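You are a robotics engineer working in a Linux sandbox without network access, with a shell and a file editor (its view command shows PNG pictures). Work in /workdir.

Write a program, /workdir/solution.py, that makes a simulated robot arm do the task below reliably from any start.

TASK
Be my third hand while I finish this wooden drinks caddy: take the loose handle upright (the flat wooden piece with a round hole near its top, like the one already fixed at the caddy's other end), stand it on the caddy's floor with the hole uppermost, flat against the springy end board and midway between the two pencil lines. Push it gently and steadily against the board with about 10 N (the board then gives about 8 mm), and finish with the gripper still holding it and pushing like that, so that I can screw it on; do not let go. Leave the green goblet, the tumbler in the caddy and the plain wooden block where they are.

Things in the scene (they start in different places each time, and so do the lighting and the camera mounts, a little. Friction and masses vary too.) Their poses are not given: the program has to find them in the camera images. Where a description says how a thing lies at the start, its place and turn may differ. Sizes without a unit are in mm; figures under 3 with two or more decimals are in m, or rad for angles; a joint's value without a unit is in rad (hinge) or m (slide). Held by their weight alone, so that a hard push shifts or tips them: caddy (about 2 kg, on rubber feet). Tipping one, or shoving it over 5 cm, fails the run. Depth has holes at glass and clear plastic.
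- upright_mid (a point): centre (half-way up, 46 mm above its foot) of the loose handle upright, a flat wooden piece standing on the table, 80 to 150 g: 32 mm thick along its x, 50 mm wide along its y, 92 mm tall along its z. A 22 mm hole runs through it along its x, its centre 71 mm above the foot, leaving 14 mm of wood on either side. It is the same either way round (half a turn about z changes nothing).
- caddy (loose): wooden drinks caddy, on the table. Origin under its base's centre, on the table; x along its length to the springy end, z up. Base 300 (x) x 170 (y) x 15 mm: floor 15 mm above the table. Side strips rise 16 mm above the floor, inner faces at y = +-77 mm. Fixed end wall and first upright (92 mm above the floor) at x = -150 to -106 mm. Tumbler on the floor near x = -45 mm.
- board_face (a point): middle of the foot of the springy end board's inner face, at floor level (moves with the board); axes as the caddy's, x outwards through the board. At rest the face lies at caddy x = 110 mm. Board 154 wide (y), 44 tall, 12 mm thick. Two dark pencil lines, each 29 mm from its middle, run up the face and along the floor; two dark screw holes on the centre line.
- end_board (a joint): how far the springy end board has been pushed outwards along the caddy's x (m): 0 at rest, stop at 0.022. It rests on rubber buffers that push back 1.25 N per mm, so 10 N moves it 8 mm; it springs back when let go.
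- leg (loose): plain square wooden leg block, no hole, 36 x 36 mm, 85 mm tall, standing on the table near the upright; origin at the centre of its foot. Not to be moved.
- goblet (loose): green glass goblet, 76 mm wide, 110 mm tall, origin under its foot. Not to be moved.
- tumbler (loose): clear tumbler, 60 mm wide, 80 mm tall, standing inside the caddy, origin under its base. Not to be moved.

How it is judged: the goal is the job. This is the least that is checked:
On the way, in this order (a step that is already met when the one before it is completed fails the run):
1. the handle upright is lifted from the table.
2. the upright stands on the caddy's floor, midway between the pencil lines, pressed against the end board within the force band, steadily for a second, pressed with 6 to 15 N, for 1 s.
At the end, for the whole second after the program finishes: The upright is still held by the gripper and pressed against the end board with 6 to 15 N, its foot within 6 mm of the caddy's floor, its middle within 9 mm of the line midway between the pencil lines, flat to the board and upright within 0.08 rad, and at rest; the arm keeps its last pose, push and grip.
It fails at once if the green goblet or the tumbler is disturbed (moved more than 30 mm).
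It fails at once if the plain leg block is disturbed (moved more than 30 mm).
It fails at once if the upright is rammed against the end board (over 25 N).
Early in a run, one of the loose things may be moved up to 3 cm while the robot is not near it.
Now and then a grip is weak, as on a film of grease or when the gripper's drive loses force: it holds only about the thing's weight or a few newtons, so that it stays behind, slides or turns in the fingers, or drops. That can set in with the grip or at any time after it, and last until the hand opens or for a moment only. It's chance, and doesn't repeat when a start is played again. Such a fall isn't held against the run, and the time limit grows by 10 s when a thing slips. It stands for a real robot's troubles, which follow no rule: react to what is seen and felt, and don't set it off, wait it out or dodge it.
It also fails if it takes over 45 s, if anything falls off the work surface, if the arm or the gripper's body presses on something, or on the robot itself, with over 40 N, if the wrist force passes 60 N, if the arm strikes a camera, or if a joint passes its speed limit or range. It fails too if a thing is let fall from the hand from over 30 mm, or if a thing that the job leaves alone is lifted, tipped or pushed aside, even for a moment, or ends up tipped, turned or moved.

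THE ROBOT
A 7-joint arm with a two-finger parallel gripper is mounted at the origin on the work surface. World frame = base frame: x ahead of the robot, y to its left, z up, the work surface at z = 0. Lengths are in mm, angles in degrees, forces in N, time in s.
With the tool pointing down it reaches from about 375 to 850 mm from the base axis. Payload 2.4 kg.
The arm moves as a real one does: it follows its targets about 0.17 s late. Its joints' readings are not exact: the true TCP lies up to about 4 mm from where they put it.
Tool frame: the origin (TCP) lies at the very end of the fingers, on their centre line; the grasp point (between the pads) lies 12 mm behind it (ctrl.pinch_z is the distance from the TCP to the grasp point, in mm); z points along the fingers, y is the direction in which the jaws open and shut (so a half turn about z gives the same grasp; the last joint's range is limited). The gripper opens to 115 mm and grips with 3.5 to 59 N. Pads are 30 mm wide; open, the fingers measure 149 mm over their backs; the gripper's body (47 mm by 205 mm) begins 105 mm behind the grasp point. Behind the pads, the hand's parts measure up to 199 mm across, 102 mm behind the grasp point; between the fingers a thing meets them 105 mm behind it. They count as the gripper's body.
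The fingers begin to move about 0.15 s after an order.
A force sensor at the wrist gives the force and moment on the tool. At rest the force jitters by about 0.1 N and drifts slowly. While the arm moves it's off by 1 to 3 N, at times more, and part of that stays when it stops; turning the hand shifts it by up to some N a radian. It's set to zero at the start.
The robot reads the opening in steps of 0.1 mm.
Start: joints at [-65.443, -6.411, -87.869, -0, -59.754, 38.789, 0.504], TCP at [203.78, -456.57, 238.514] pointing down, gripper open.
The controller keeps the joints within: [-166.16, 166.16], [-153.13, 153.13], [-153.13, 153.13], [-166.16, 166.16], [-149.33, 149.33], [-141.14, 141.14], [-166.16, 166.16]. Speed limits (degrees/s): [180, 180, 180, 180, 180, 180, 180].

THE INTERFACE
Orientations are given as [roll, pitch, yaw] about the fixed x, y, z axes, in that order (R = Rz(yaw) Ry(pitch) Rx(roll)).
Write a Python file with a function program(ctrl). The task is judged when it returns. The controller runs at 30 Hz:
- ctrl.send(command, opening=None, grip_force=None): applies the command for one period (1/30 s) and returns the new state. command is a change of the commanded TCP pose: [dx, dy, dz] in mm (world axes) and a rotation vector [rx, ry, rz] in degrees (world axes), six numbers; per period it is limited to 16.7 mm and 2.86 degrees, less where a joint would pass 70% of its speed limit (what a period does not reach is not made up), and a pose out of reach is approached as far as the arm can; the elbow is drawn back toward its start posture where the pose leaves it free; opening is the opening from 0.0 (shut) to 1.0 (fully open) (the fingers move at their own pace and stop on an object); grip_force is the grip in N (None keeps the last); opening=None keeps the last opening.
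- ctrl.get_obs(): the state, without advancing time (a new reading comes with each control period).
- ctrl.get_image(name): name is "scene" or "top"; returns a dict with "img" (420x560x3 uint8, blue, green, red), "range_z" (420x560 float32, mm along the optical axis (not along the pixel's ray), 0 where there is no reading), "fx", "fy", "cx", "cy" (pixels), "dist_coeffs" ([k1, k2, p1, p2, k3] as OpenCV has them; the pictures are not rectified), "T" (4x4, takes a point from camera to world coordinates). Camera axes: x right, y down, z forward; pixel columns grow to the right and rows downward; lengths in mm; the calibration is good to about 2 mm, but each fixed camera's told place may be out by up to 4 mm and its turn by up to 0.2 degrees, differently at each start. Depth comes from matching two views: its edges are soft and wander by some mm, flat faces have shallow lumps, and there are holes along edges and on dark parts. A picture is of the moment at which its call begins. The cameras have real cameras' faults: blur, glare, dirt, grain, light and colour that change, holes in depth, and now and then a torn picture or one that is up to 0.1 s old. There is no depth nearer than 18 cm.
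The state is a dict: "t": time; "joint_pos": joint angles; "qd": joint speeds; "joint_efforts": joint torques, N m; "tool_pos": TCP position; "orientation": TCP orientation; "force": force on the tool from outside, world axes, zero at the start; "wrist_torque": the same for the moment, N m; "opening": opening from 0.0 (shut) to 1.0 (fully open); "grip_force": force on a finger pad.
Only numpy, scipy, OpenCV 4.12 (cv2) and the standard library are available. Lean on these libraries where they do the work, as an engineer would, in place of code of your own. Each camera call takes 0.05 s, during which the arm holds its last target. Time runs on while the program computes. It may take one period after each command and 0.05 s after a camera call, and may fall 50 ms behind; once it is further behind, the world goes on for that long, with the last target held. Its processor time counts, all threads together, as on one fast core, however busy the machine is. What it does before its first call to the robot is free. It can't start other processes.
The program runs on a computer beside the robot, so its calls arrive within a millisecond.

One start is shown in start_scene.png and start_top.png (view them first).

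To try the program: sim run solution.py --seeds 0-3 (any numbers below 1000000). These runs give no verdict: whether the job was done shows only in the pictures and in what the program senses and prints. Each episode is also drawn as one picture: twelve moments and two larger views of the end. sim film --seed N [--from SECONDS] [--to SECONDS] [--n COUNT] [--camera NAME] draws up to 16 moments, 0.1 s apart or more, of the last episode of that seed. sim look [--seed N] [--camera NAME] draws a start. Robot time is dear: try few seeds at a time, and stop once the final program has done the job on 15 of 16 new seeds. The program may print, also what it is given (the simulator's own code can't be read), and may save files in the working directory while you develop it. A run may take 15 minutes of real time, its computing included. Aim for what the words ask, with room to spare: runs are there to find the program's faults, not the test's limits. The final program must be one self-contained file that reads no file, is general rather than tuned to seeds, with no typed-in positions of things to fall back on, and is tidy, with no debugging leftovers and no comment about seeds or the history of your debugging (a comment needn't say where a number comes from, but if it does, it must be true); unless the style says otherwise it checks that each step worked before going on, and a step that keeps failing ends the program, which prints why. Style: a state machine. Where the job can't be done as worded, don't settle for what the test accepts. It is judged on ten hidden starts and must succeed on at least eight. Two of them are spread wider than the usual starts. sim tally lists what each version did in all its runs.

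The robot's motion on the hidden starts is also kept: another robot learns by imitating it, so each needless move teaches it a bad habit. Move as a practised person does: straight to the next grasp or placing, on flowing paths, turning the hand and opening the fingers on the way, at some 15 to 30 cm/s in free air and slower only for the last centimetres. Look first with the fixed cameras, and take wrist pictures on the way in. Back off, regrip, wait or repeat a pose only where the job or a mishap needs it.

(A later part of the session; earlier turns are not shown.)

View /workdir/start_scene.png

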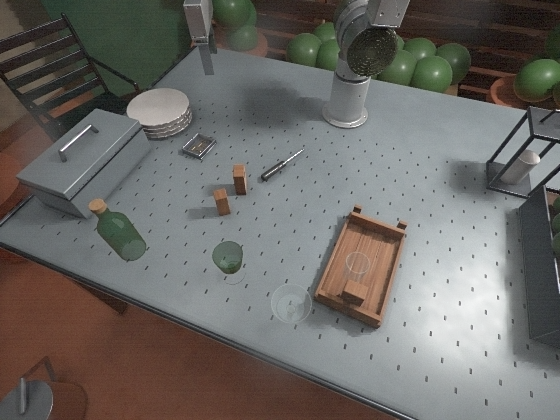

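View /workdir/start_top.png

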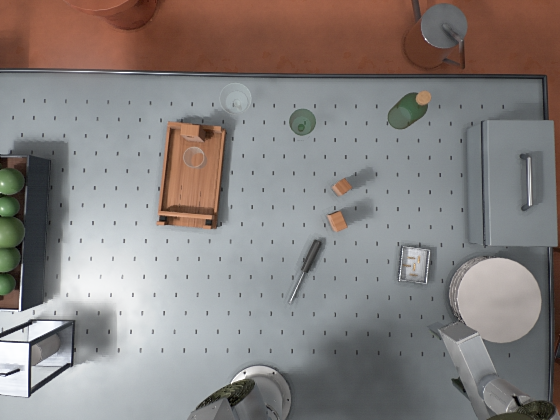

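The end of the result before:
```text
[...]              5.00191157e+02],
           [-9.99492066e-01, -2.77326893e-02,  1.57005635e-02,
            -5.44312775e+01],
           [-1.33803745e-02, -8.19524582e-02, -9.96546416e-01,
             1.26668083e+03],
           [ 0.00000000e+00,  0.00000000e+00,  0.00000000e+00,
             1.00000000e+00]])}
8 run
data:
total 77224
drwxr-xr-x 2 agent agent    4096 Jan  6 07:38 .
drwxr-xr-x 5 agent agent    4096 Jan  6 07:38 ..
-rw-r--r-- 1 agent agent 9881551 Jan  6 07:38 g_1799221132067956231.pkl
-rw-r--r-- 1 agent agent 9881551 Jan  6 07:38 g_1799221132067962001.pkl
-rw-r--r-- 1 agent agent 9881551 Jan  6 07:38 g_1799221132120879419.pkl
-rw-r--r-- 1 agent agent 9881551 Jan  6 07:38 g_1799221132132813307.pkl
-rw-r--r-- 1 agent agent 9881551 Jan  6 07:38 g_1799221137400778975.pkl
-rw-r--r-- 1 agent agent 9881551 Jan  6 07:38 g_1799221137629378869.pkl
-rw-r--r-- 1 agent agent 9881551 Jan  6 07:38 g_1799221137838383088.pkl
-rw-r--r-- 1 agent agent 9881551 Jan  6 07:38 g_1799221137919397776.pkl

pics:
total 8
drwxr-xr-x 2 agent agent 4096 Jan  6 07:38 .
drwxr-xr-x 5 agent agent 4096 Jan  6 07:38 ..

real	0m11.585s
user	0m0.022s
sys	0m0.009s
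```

```bash
cd /workdir; cat > dev/v1.py <<'E'
import pickle,glob,numpy as np,cv2
xs=[1031.9979,1033.926,1051.947,1050.520,1048.305,1037.375,1033.19,1026.78]
import os
for f in glob.glob('data/g_*.pkl'):
    d=pickle.load(open(f,'rb')); s=int(np.argmin(abs(np.array(xs)-d['scene'][0]['T'][0,3]))); os.rename(f,'data/s%d.pkl'%s)
for n in('scene','top'):
    ims=[pickle.load(open('data/s%d.pkl'%s,'rb'))[n][0]['img'] for s in range(8)]
    ims.append(ims[0]*0)
    cv2.imwrite('pics/all_%s.png'%n,np.vstack([np.hstack(ims[i:i+3]) for i in(0,3,6)]))
E
python3 dev/v1.py
```

View /workdir/pics/all_scene.png

View /workdir/pics/all_top.png

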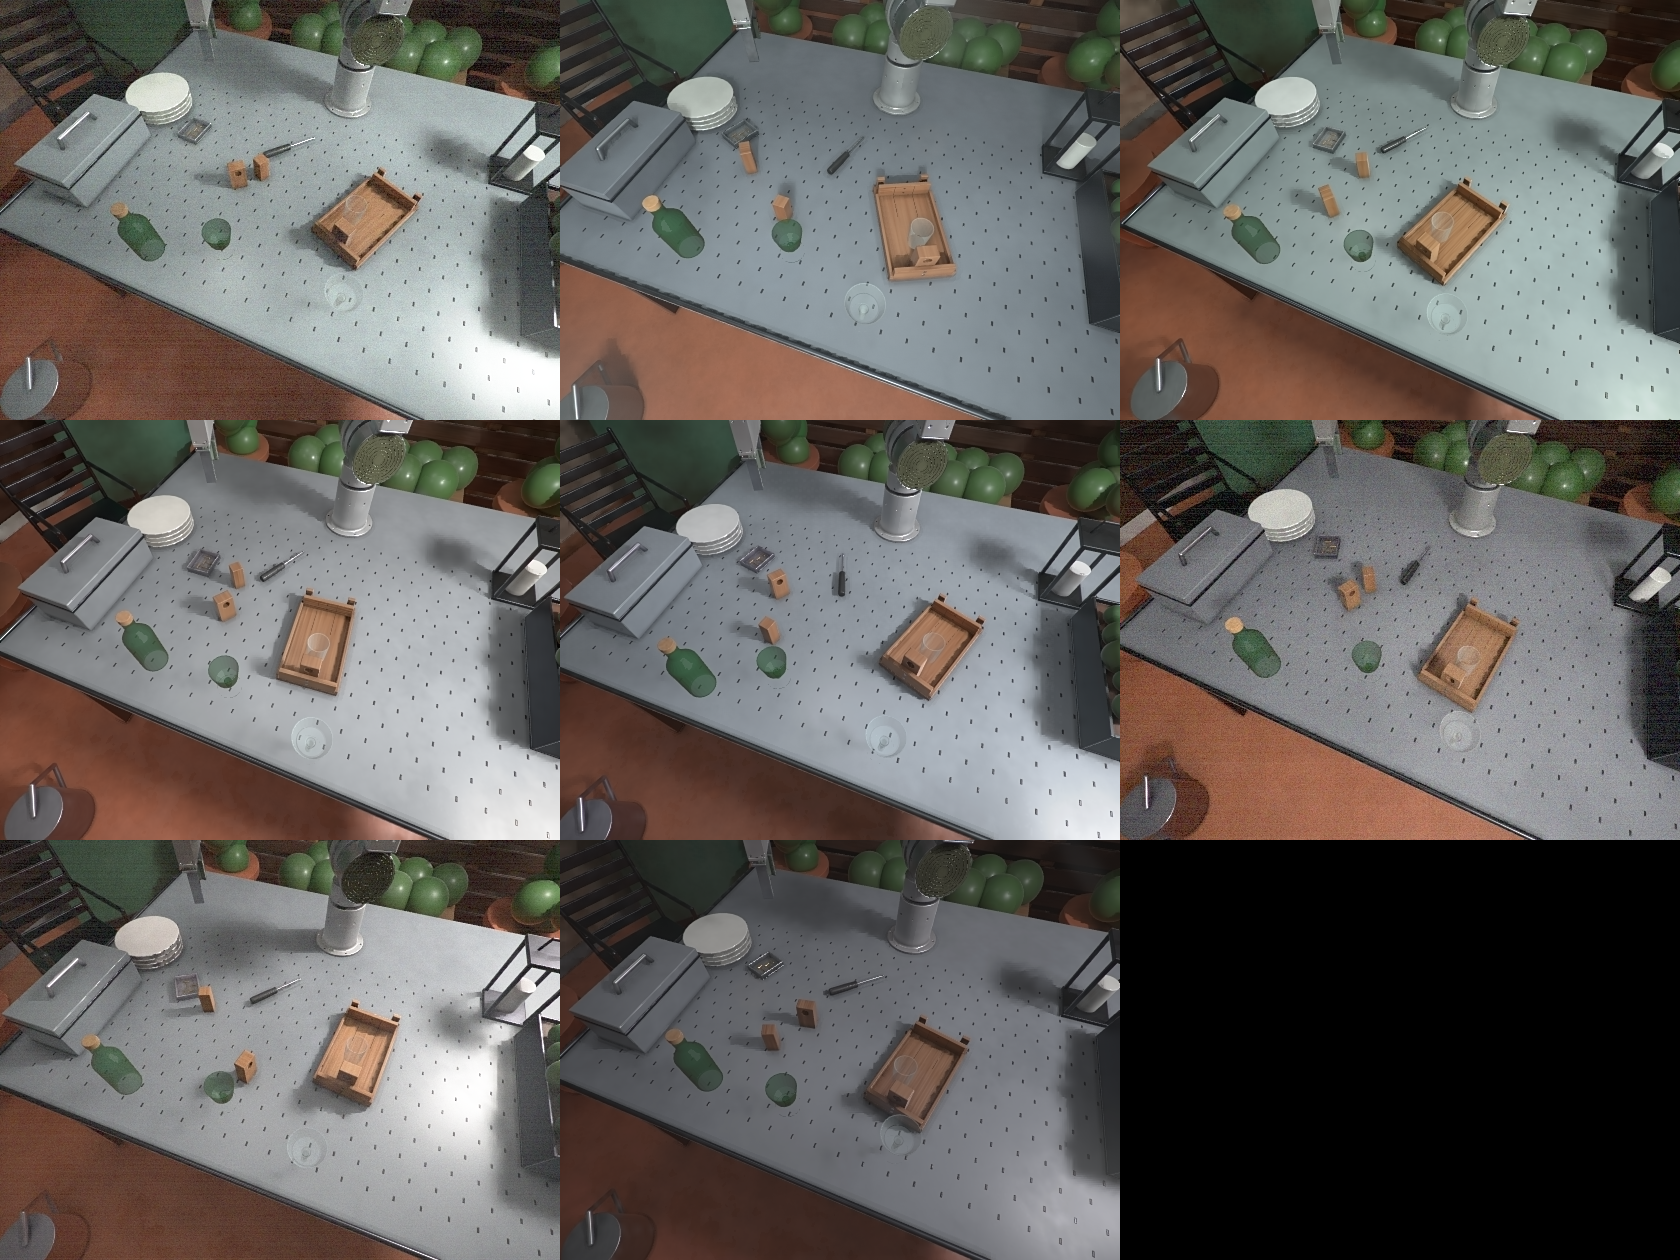

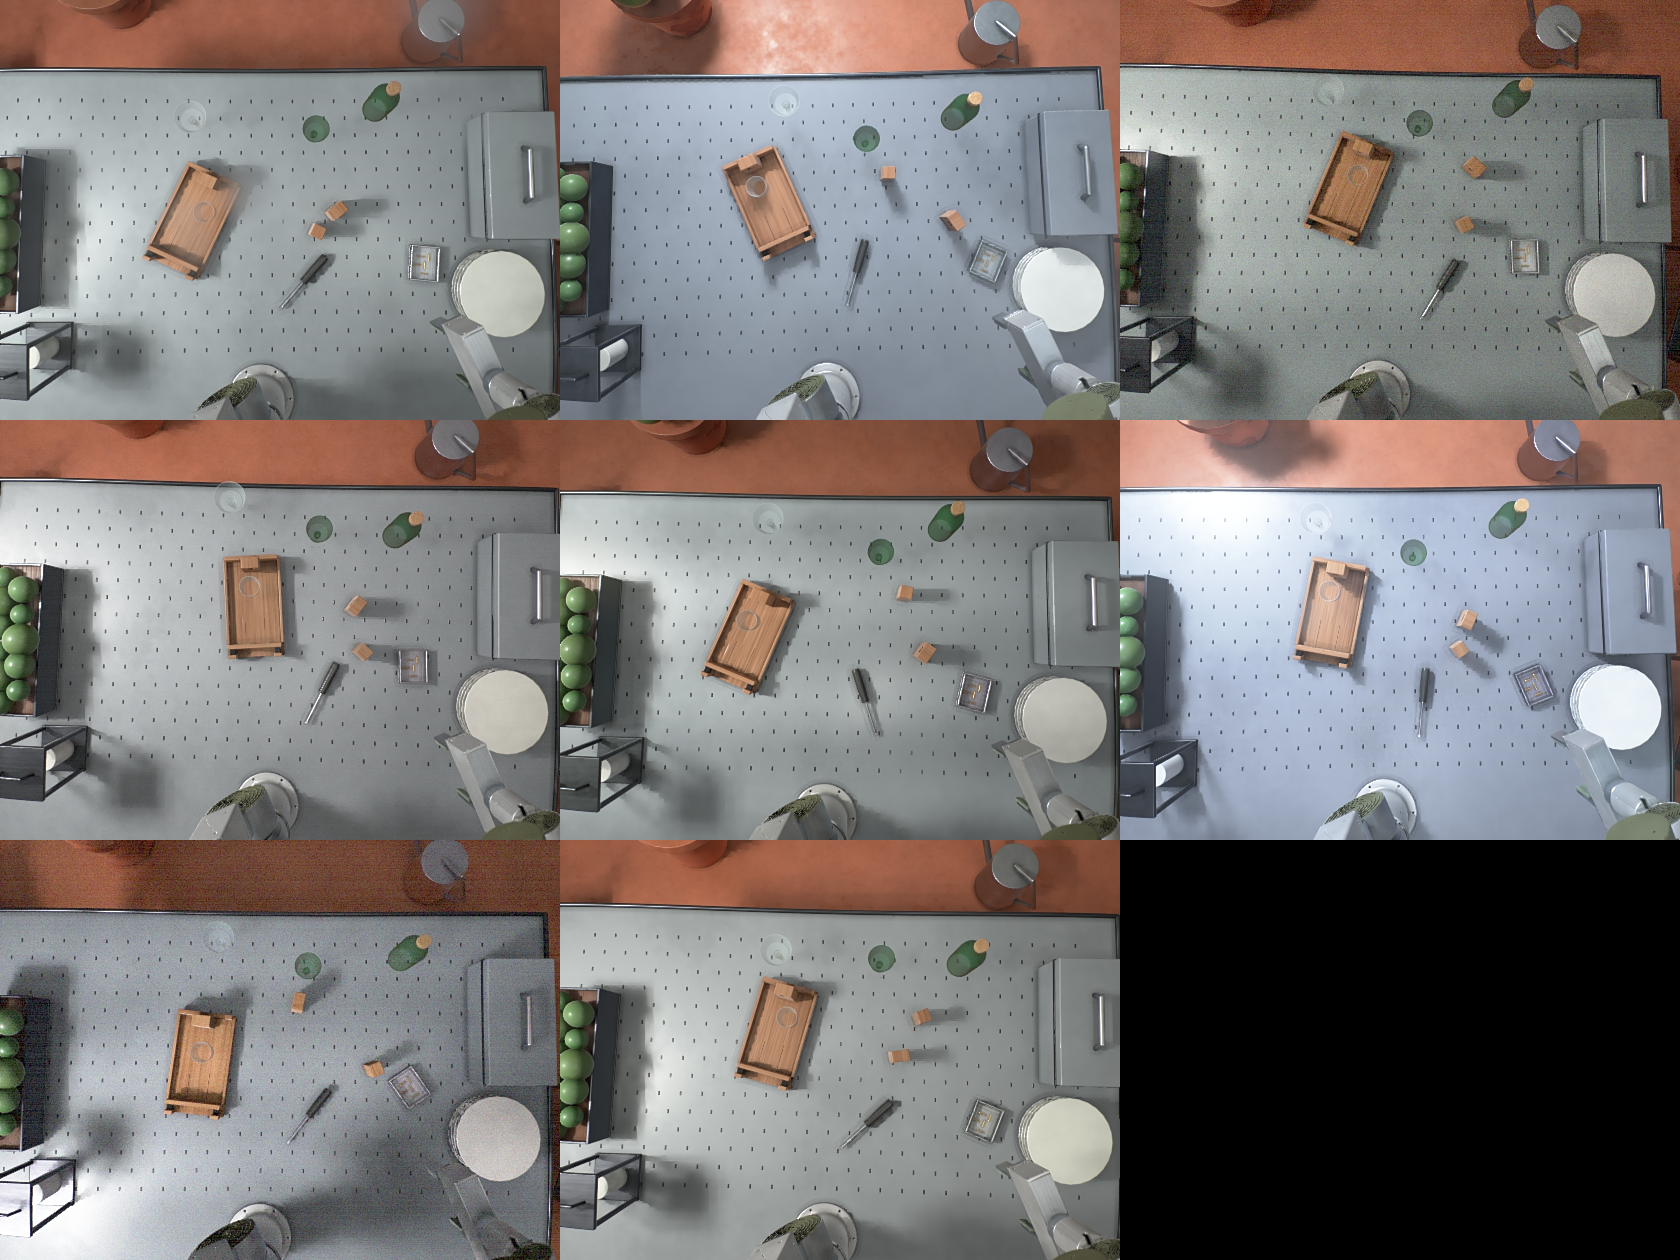

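```bash
cd /workdir; cat > dev/v2.py <<'E'
import pickle,glob,numpy as np,cv2
def cloud(f):
    h,w=f['range_z'].shape
    K=np.array([[f['fx'],0,f['cx']],[0,f['fy'],f['cy']],[0,0,1]])
    u,v=np.meshgrid(np.arange(w),np.arange(h))
    n=cv2.undistortPoints(np.stack([u,v],-1).reshape(-1,1,2).astype(float),K,f['dist_coeffs']).reshape(h,w,2)
    P=np.dstack([n,np.ones((h,w))])*f['range_z'][...,None]
    return P@f['T'][:3,:3].T+f['T'][:3,3]
if __name__=='__main__':
  for s in(0,3):
    d=pickle.load(open('data/s%d.pkl'%s,'rb'))
    rows=[]
    for n,(x0,x1,y0,y1) in(('scene',(190,430,140,290)),('top',(140,380,110,290))):
        f=d[n][0];P=cloud(f)
        z=cv2.applyColorMap(np.clip((P[...,2]+10)*2,0,255).astype(np.uint8),cv2.COLORMAP_TURBO);z[f['range_z']==0]=0
        rows.append(np.hstack([cv2.resize(a[y0:y1,x0:x1],None,fx=4,fy=4,interpolation=cv2.INTER_CUBIC if a is not z else 0) for a in(f['img'],z)]))
    cv2.imwrite('pics/z%d.png'%s,np.vstack(rows))
E
python3 dev/v2.py
```

View /workdir/pics/z0.png

View /workdir/pics/z3.png

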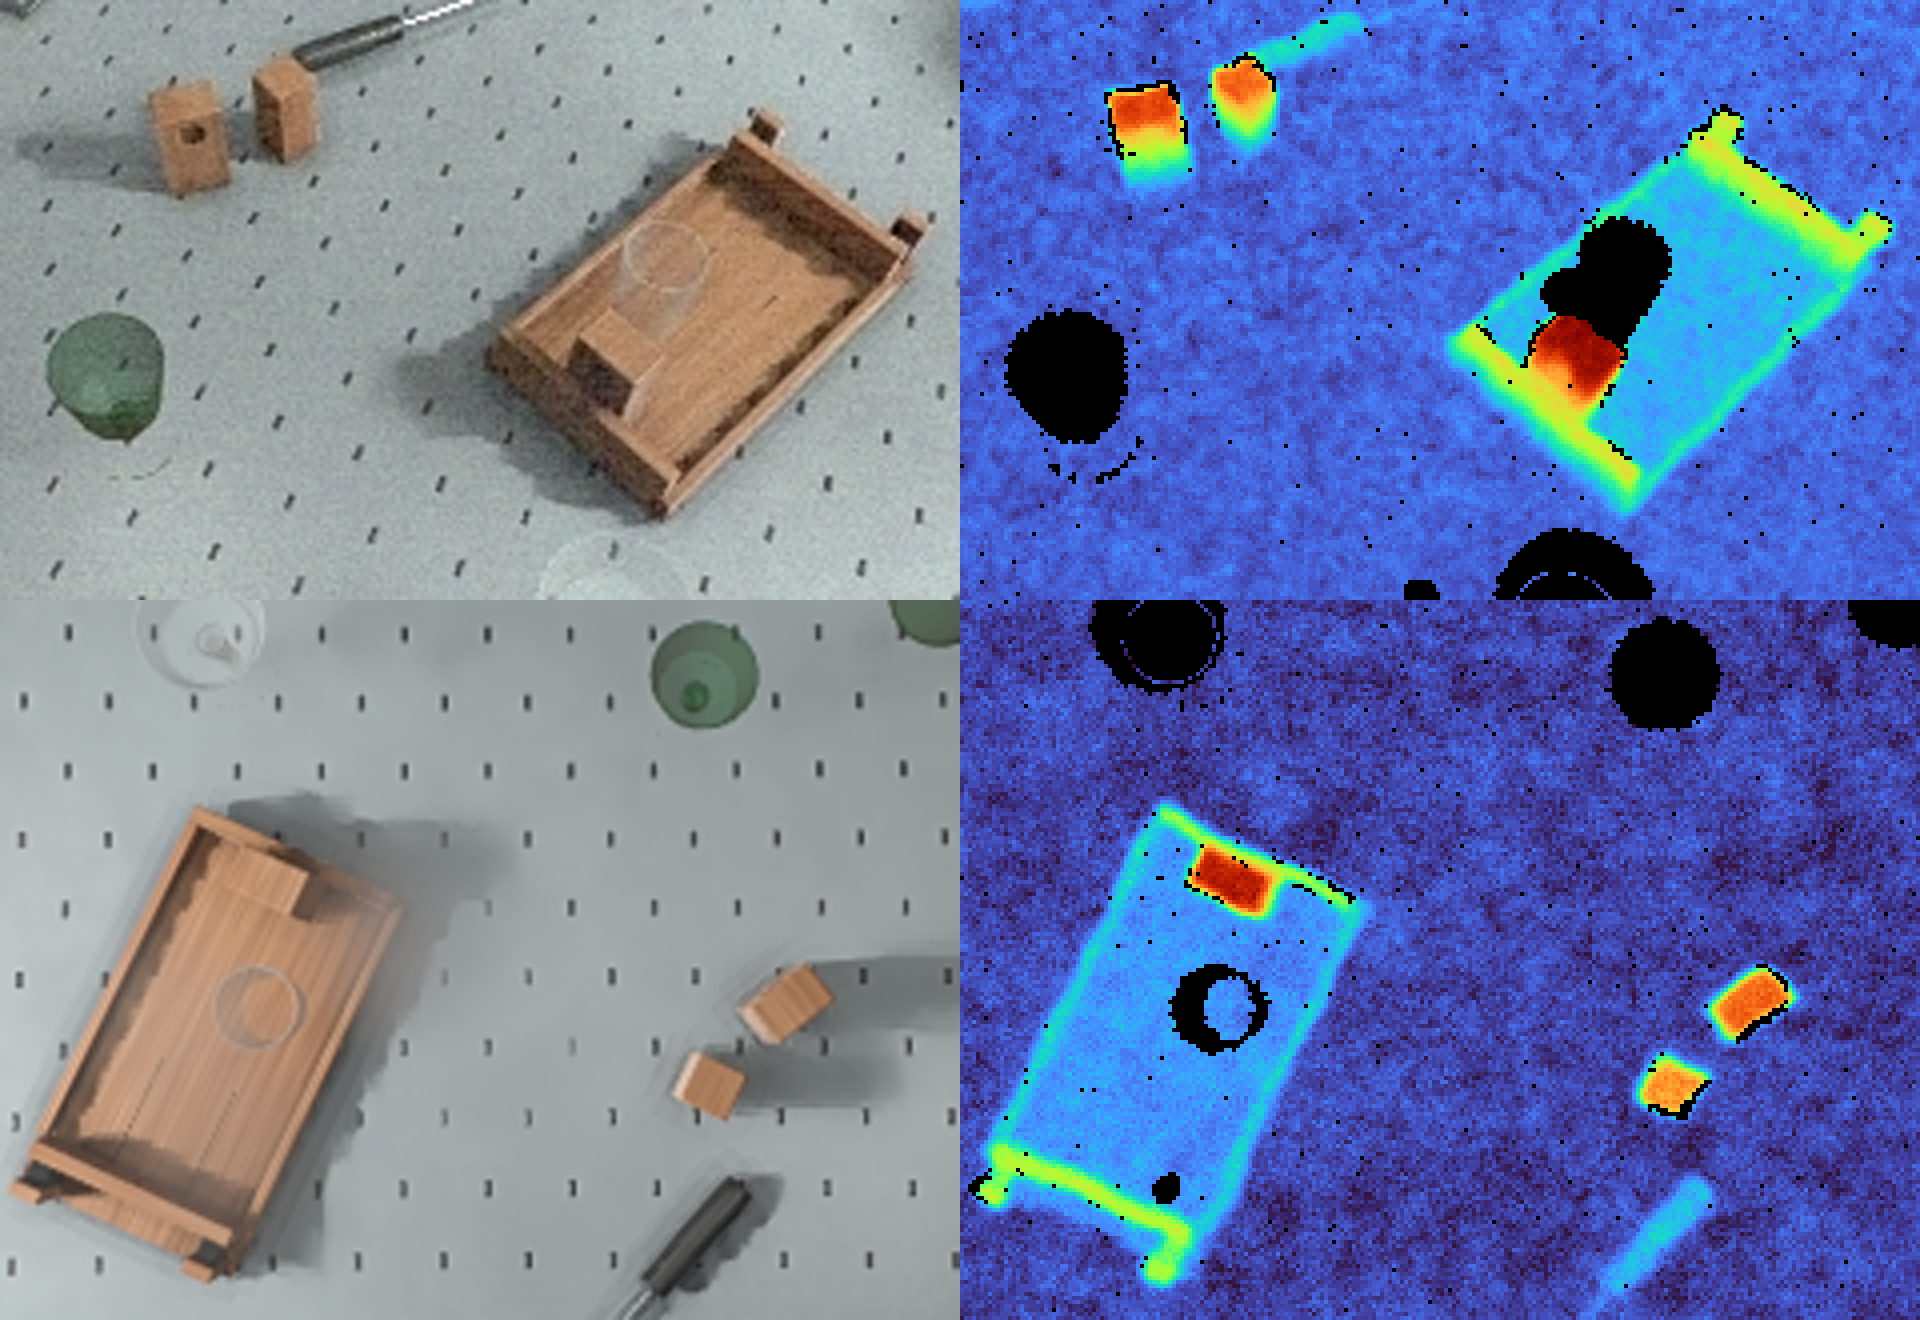

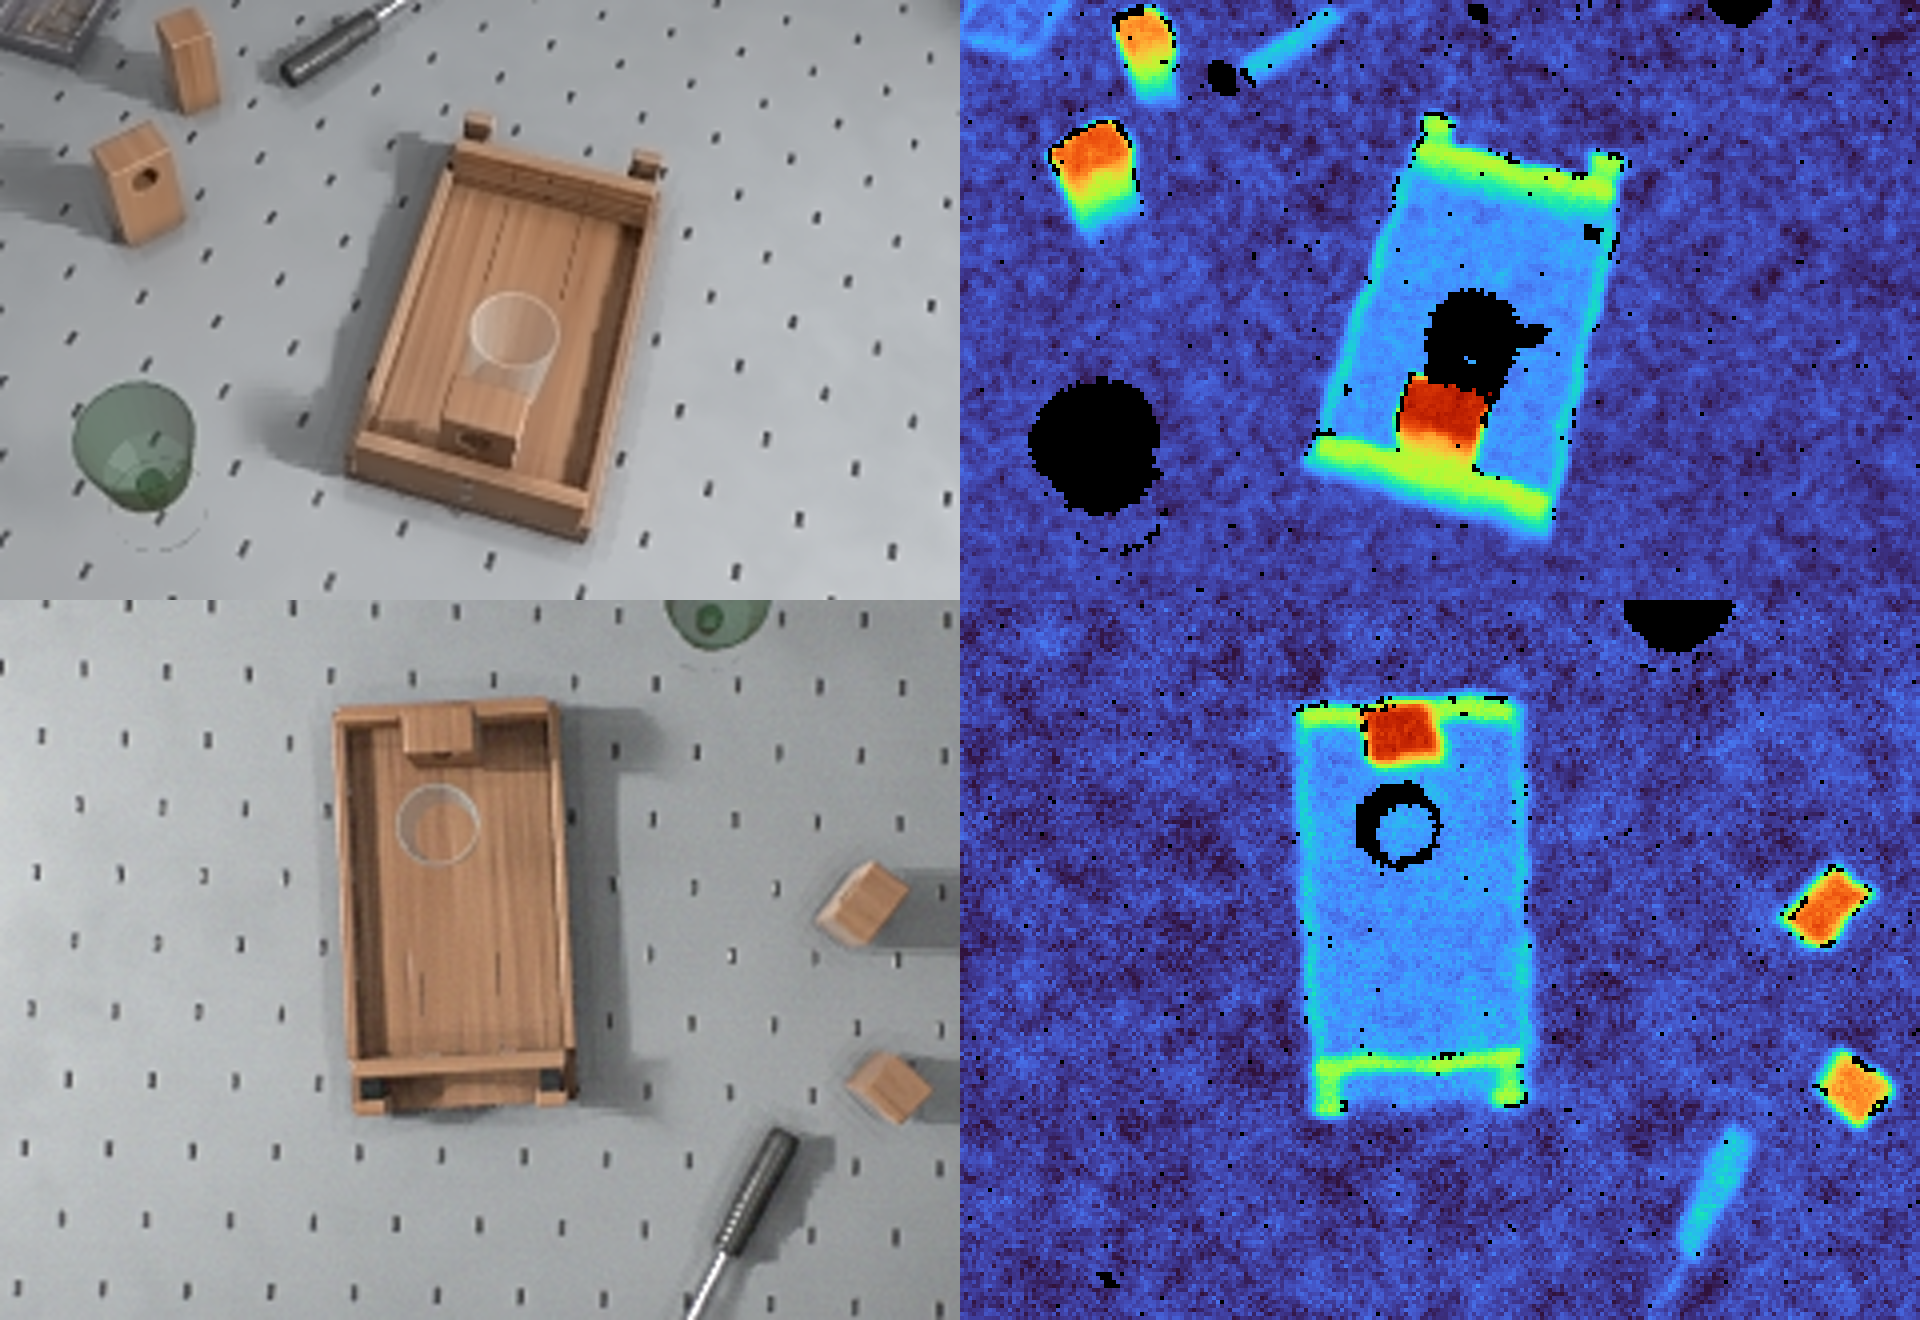

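```bash
cd /workdir; cat > dev/v3.py <<'E'
import pickle,numpy as np,cv2,sys
sys.path.insert(0,'dev')
from v2 import cloud
acc={n:[np.zeros((240,380)),np.zeros((240,380)),np.zeros((240,380,3))] for n in('scene','top')}
res=[]
for s in range(8):
    d=pickle.load(open('data/s%d.pkl'%s,'rb'))
    row=[]
    for n in('top','scene'):
      for k,f in enumerate(d[n]):
        P=cloud(f);ok=(f['range_z']>0)
        m=ok&(abs(P[...,2])<12)&(P[...,0]>100)&(P[...,0]<850)&(abs(P[...,1])<550)
        Q=P[m];A=np.c_[Q[:,0]-500,Q[:,1],np.ones(len(Q))];c=np.linalg.lstsq(A,Q[:,2],rcond=None)[0]
        z=P[...,2]-(P[...,0]-500)*c[0]-P[...,1]*c[1]-c[2]
        im=f['img'].astype(float);w=(im[...,2]-im[...,0])/(im.sum(-1)+10)
        w0=np.median(w[m])
        if k==0:
            zz=cv2.applyColorMap(np.clip(128+cv2.blur(z*ok,(5,5))*25,0,255).astype(np.uint8),cv2.COLORMAP_TURBO);row.append(zz)
            row.append(cv2.cvtColor(np.clip((w-w0)*800+30,0,255).astype(np.uint8),cv2.COLOR_GRAY2BGR))
        wood=(w-w0>.1)&ok&(z>6)
        nl,lab,st,_=cv2.connectedComponentsWithStats(wood.astype(np.uint8));i=1+np.argmax(st[1:,4])
        X=P[lab==i];Z=z[lab==i]
        if k<2:print(s,n,np.degrees(c[:2]).round(3),c[2].round(2),z[m].std().round(2),'w',w0.round(3),np.median(w[lab==i]-w0).round(3))
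        if n=='top' and k==0:
            (cx,cy),(a,b),ang=cv2.minAreaRect(X[:,:2].astype(np.float32));ang=np.radians(ang+(90 if a<b else 0))
            if np.cos(ang)>0:ang+=np.pi
            print('   caddy',round(cx),round(cy),round(a),round(b),round(np.degrees(ang)%360))
        R=np.array([[np.cos(ang),-np.sin(ang)],[np.sin(ang),np.cos(ang)]])
        L=(P[ok][:,:2]-[cx,cy])@R;ij=np.round(L+[190,120]).astype(int);g=(ij>=0).all(1)&(ij<[380,240]).all(1)
        np.add.at(acc[n][0],(ij[g,1],ij[g,0]),z[ok][g]);np.add.at(acc[n][1],(ij[g,1],ij[g,0]),1);np.add.at(acc[n][2],(ij[g,1],ij[g,0]),im[ok][g])
    if s in(0,2,5):res.append(np.hstack(row))
cv2.imwrite('pics/flat.png',cv2.resize(np.vstack(res),None,fx=.8,fy=.8,interpolation=cv2.INTER_AREA))
o=[]
for n in acc:
    W=cv2.blur(acc[n][1],(2,2))+1e-6;H=cv2.blur(acc[n][0],(2,2))/W;C=cv2.blur(acc[n][2],(2,2))/W[...,None]
    o.append(np.hstack([cv2.applyColorMap(np.clip(H*2.2+10,0,255).astype(np.uint8),cv2.COLORMAP_TURBO),C.astype(np.uint8)]))
    if n=='top':
        np.set_printoptions(linewidth=200)
        for y in(0,45,66,81):print(y,[(x-190,int(H[118+y:123+y,x].mean())) for x in list(range(34,90,4))+list(range(290,348,4))])
cv2.imwrite('pics/cad.png',cv2.resize(np.vstack(o),None,fx=2.3,fy=2.3))
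E
python3 dev/v3.py
```

View /workdir/pics/flat.png

View /workdir/pics/cad.png

```text
0 top [-0.028  0.069] -0.91 3.57 w -0.018 0.158
   caddy 505 202 177 309 155
0 top [-0.032  0.062] -0.88 3.59 w -0.018 0.158
0 scene [-0.172  0.136] 4.98 2.63 w -0.018 0.193
0 scene [-0.187  0.15 ] 4.99 2.62 w -0.018 0.194
1 top [-0.041  0.207] -2.7 3.85 w -0.049 0.204
   caddy 557 174 310 176 203
1 top [-0.034  0.207] -2.74 3.84 w -0.049 0.205
1 scene [0.047 0.091] 0.47 2.74 w -0.04 0.207
1 scene [0.024 0.095] 0.41 2.73 w -0.04 0.207
2 top [0.131 0.003] 1.01 3.53 w -0.008 0.227
   caddy 596 100 178 310 159
2 top [0.148 0.005] 1.11 3.5 w -0.008 0.229
2 scene [0.013 0.191] -2.75 3.31 w -0.03 0.225
2 scene [0.043 0.181] -2.72 3.33 w -0.03 0.225
3 top [ 0.024 -0.146] -1.42 3.71 w -0.009 0.184
   caddy 579 52 305 172 184
3 top [ 0.009 -0.13 ] -1.47 3.72 w -0.009 0.184
3 scene [ 0.066 -0.088] -1.33 3.04 w -0.012 0.189
3 scene [ 0.072 -0.09 ] -1.35 3.04 w -0.012 0.19
4 top [-0.076  0.014] -2.93 3.99 w -0.012 0.199
   caddy 513 238 175 306 158
4 top [-0.078 -0.018] -2.89 4.03 w -0.012 0.199
4 scene [-0.126  0.065] -1.54 3.05 w -0.031 0.212
4 scene [-0.114  0.054] -1.53 3.01 w -0.031 0.211
5 top [-0.032  0.022] 0.0 3.52 w -0.062 0.163
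   caddy 575 153 175 309 168
5 top [-0.01   0.033] -0.03 3.58 w -0.062 0.163
5 scene [-0.074 -0.071] 1.5 2.77 w -0.012 0.191
5 scene [-0.094 -0.078] 1.59 2.75 w -0.012 0.191
6 top [ 0.037 -0.184] -1.16 3.75 w -0.021 0.216
   caddy 492 178 178 308 173
6 top [ 0.054 -0.165] -1.18 3.81 w -0.021 0.214
6 scene [-0.027 -0.01 ] -4.48 3.66 w -0.004 0.172
6 scene [ 0.004 -0.006] -4.52 3.68 w -0.004 0.173
7 top [ 0.144 -0.025] -1.42 3.76 w -0.006 0.185
   caddy 571 159 176 309 166
7 top [ 0.149 -0.039] -1.55 3.79 w -0.006 0.185
7 scene [-0.147  0.025] 0.48 2.7 w -0.021 0.172
7 scene [-0.135  0.015] 0.48 2.67 w -0.021 0.172
0 [(-156, 20), (-152, 37), (-148, 53), (-144, 67), (-140, 85), (-136, 95), (-132, 105), (-128, 106), (-124, 106), (-120, 107), (-116, 107), (-112, 103), (-108, 82), (-104, 58), (100, 14), (104, 17), (108, 32), (112, 47), (116, 54), (120, 51), (124, 39), (128, 26), (132, 17), (136, 14), (140, 15), (144, 14), (148, 11), (152, 6), (156, 2)]
45 [(-156, 20), (-152, 40), (-148, 50), (-144, 51), (-140, 42), (-136, 26), (-132, 15), (-128, 15), (-124, 16), (-120, 15), (-116, 14), (-112, 15), (-108, 14), (-104, 14), (100, 14), (104, 14), (108, 27), (112, 44), (116, 54), (120, 50), (124, 35), (128, 24), (132, 17), (136, 15), (140, 14), (144, 15), (148, 13), (152, 9), (156, 6)]
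66 [(-156, 17), (-152, 35), (-148, 46), (-144, 51), (-140, 46), (-136, 30), (-132, 18), (-128, 14), (-124, 13), (-120, 13), (-116, 14), (-112, 14), (-108, 14), (-104, 15), (100, 14), (104, 17), (108, 25), (112, 45), (116, 55), (120, 54), (124, 49), (128, 45), (132, 43), (136, 45), (140, 50), (144, 52), (148, 48), (152, 39), (156, 17)]
81 [(-156, 8), (-152, 14), (-148, 28), (-144, 33), (-140, 32), (-136, 28), (-132, 23), (-128, 23), (-124, 25), (-120, 23), (-116, 22), (-112, 23), (-108, 24), (-104, 25), (100, 24), (104, 24), (108, 25), (112, 29), (116, 30), (120, 27), (124, 27), (128, 22), (132, 18), (136, 17), (140, 20), (144, 22), (148, 18), (152, 12), (156, 5)]
```

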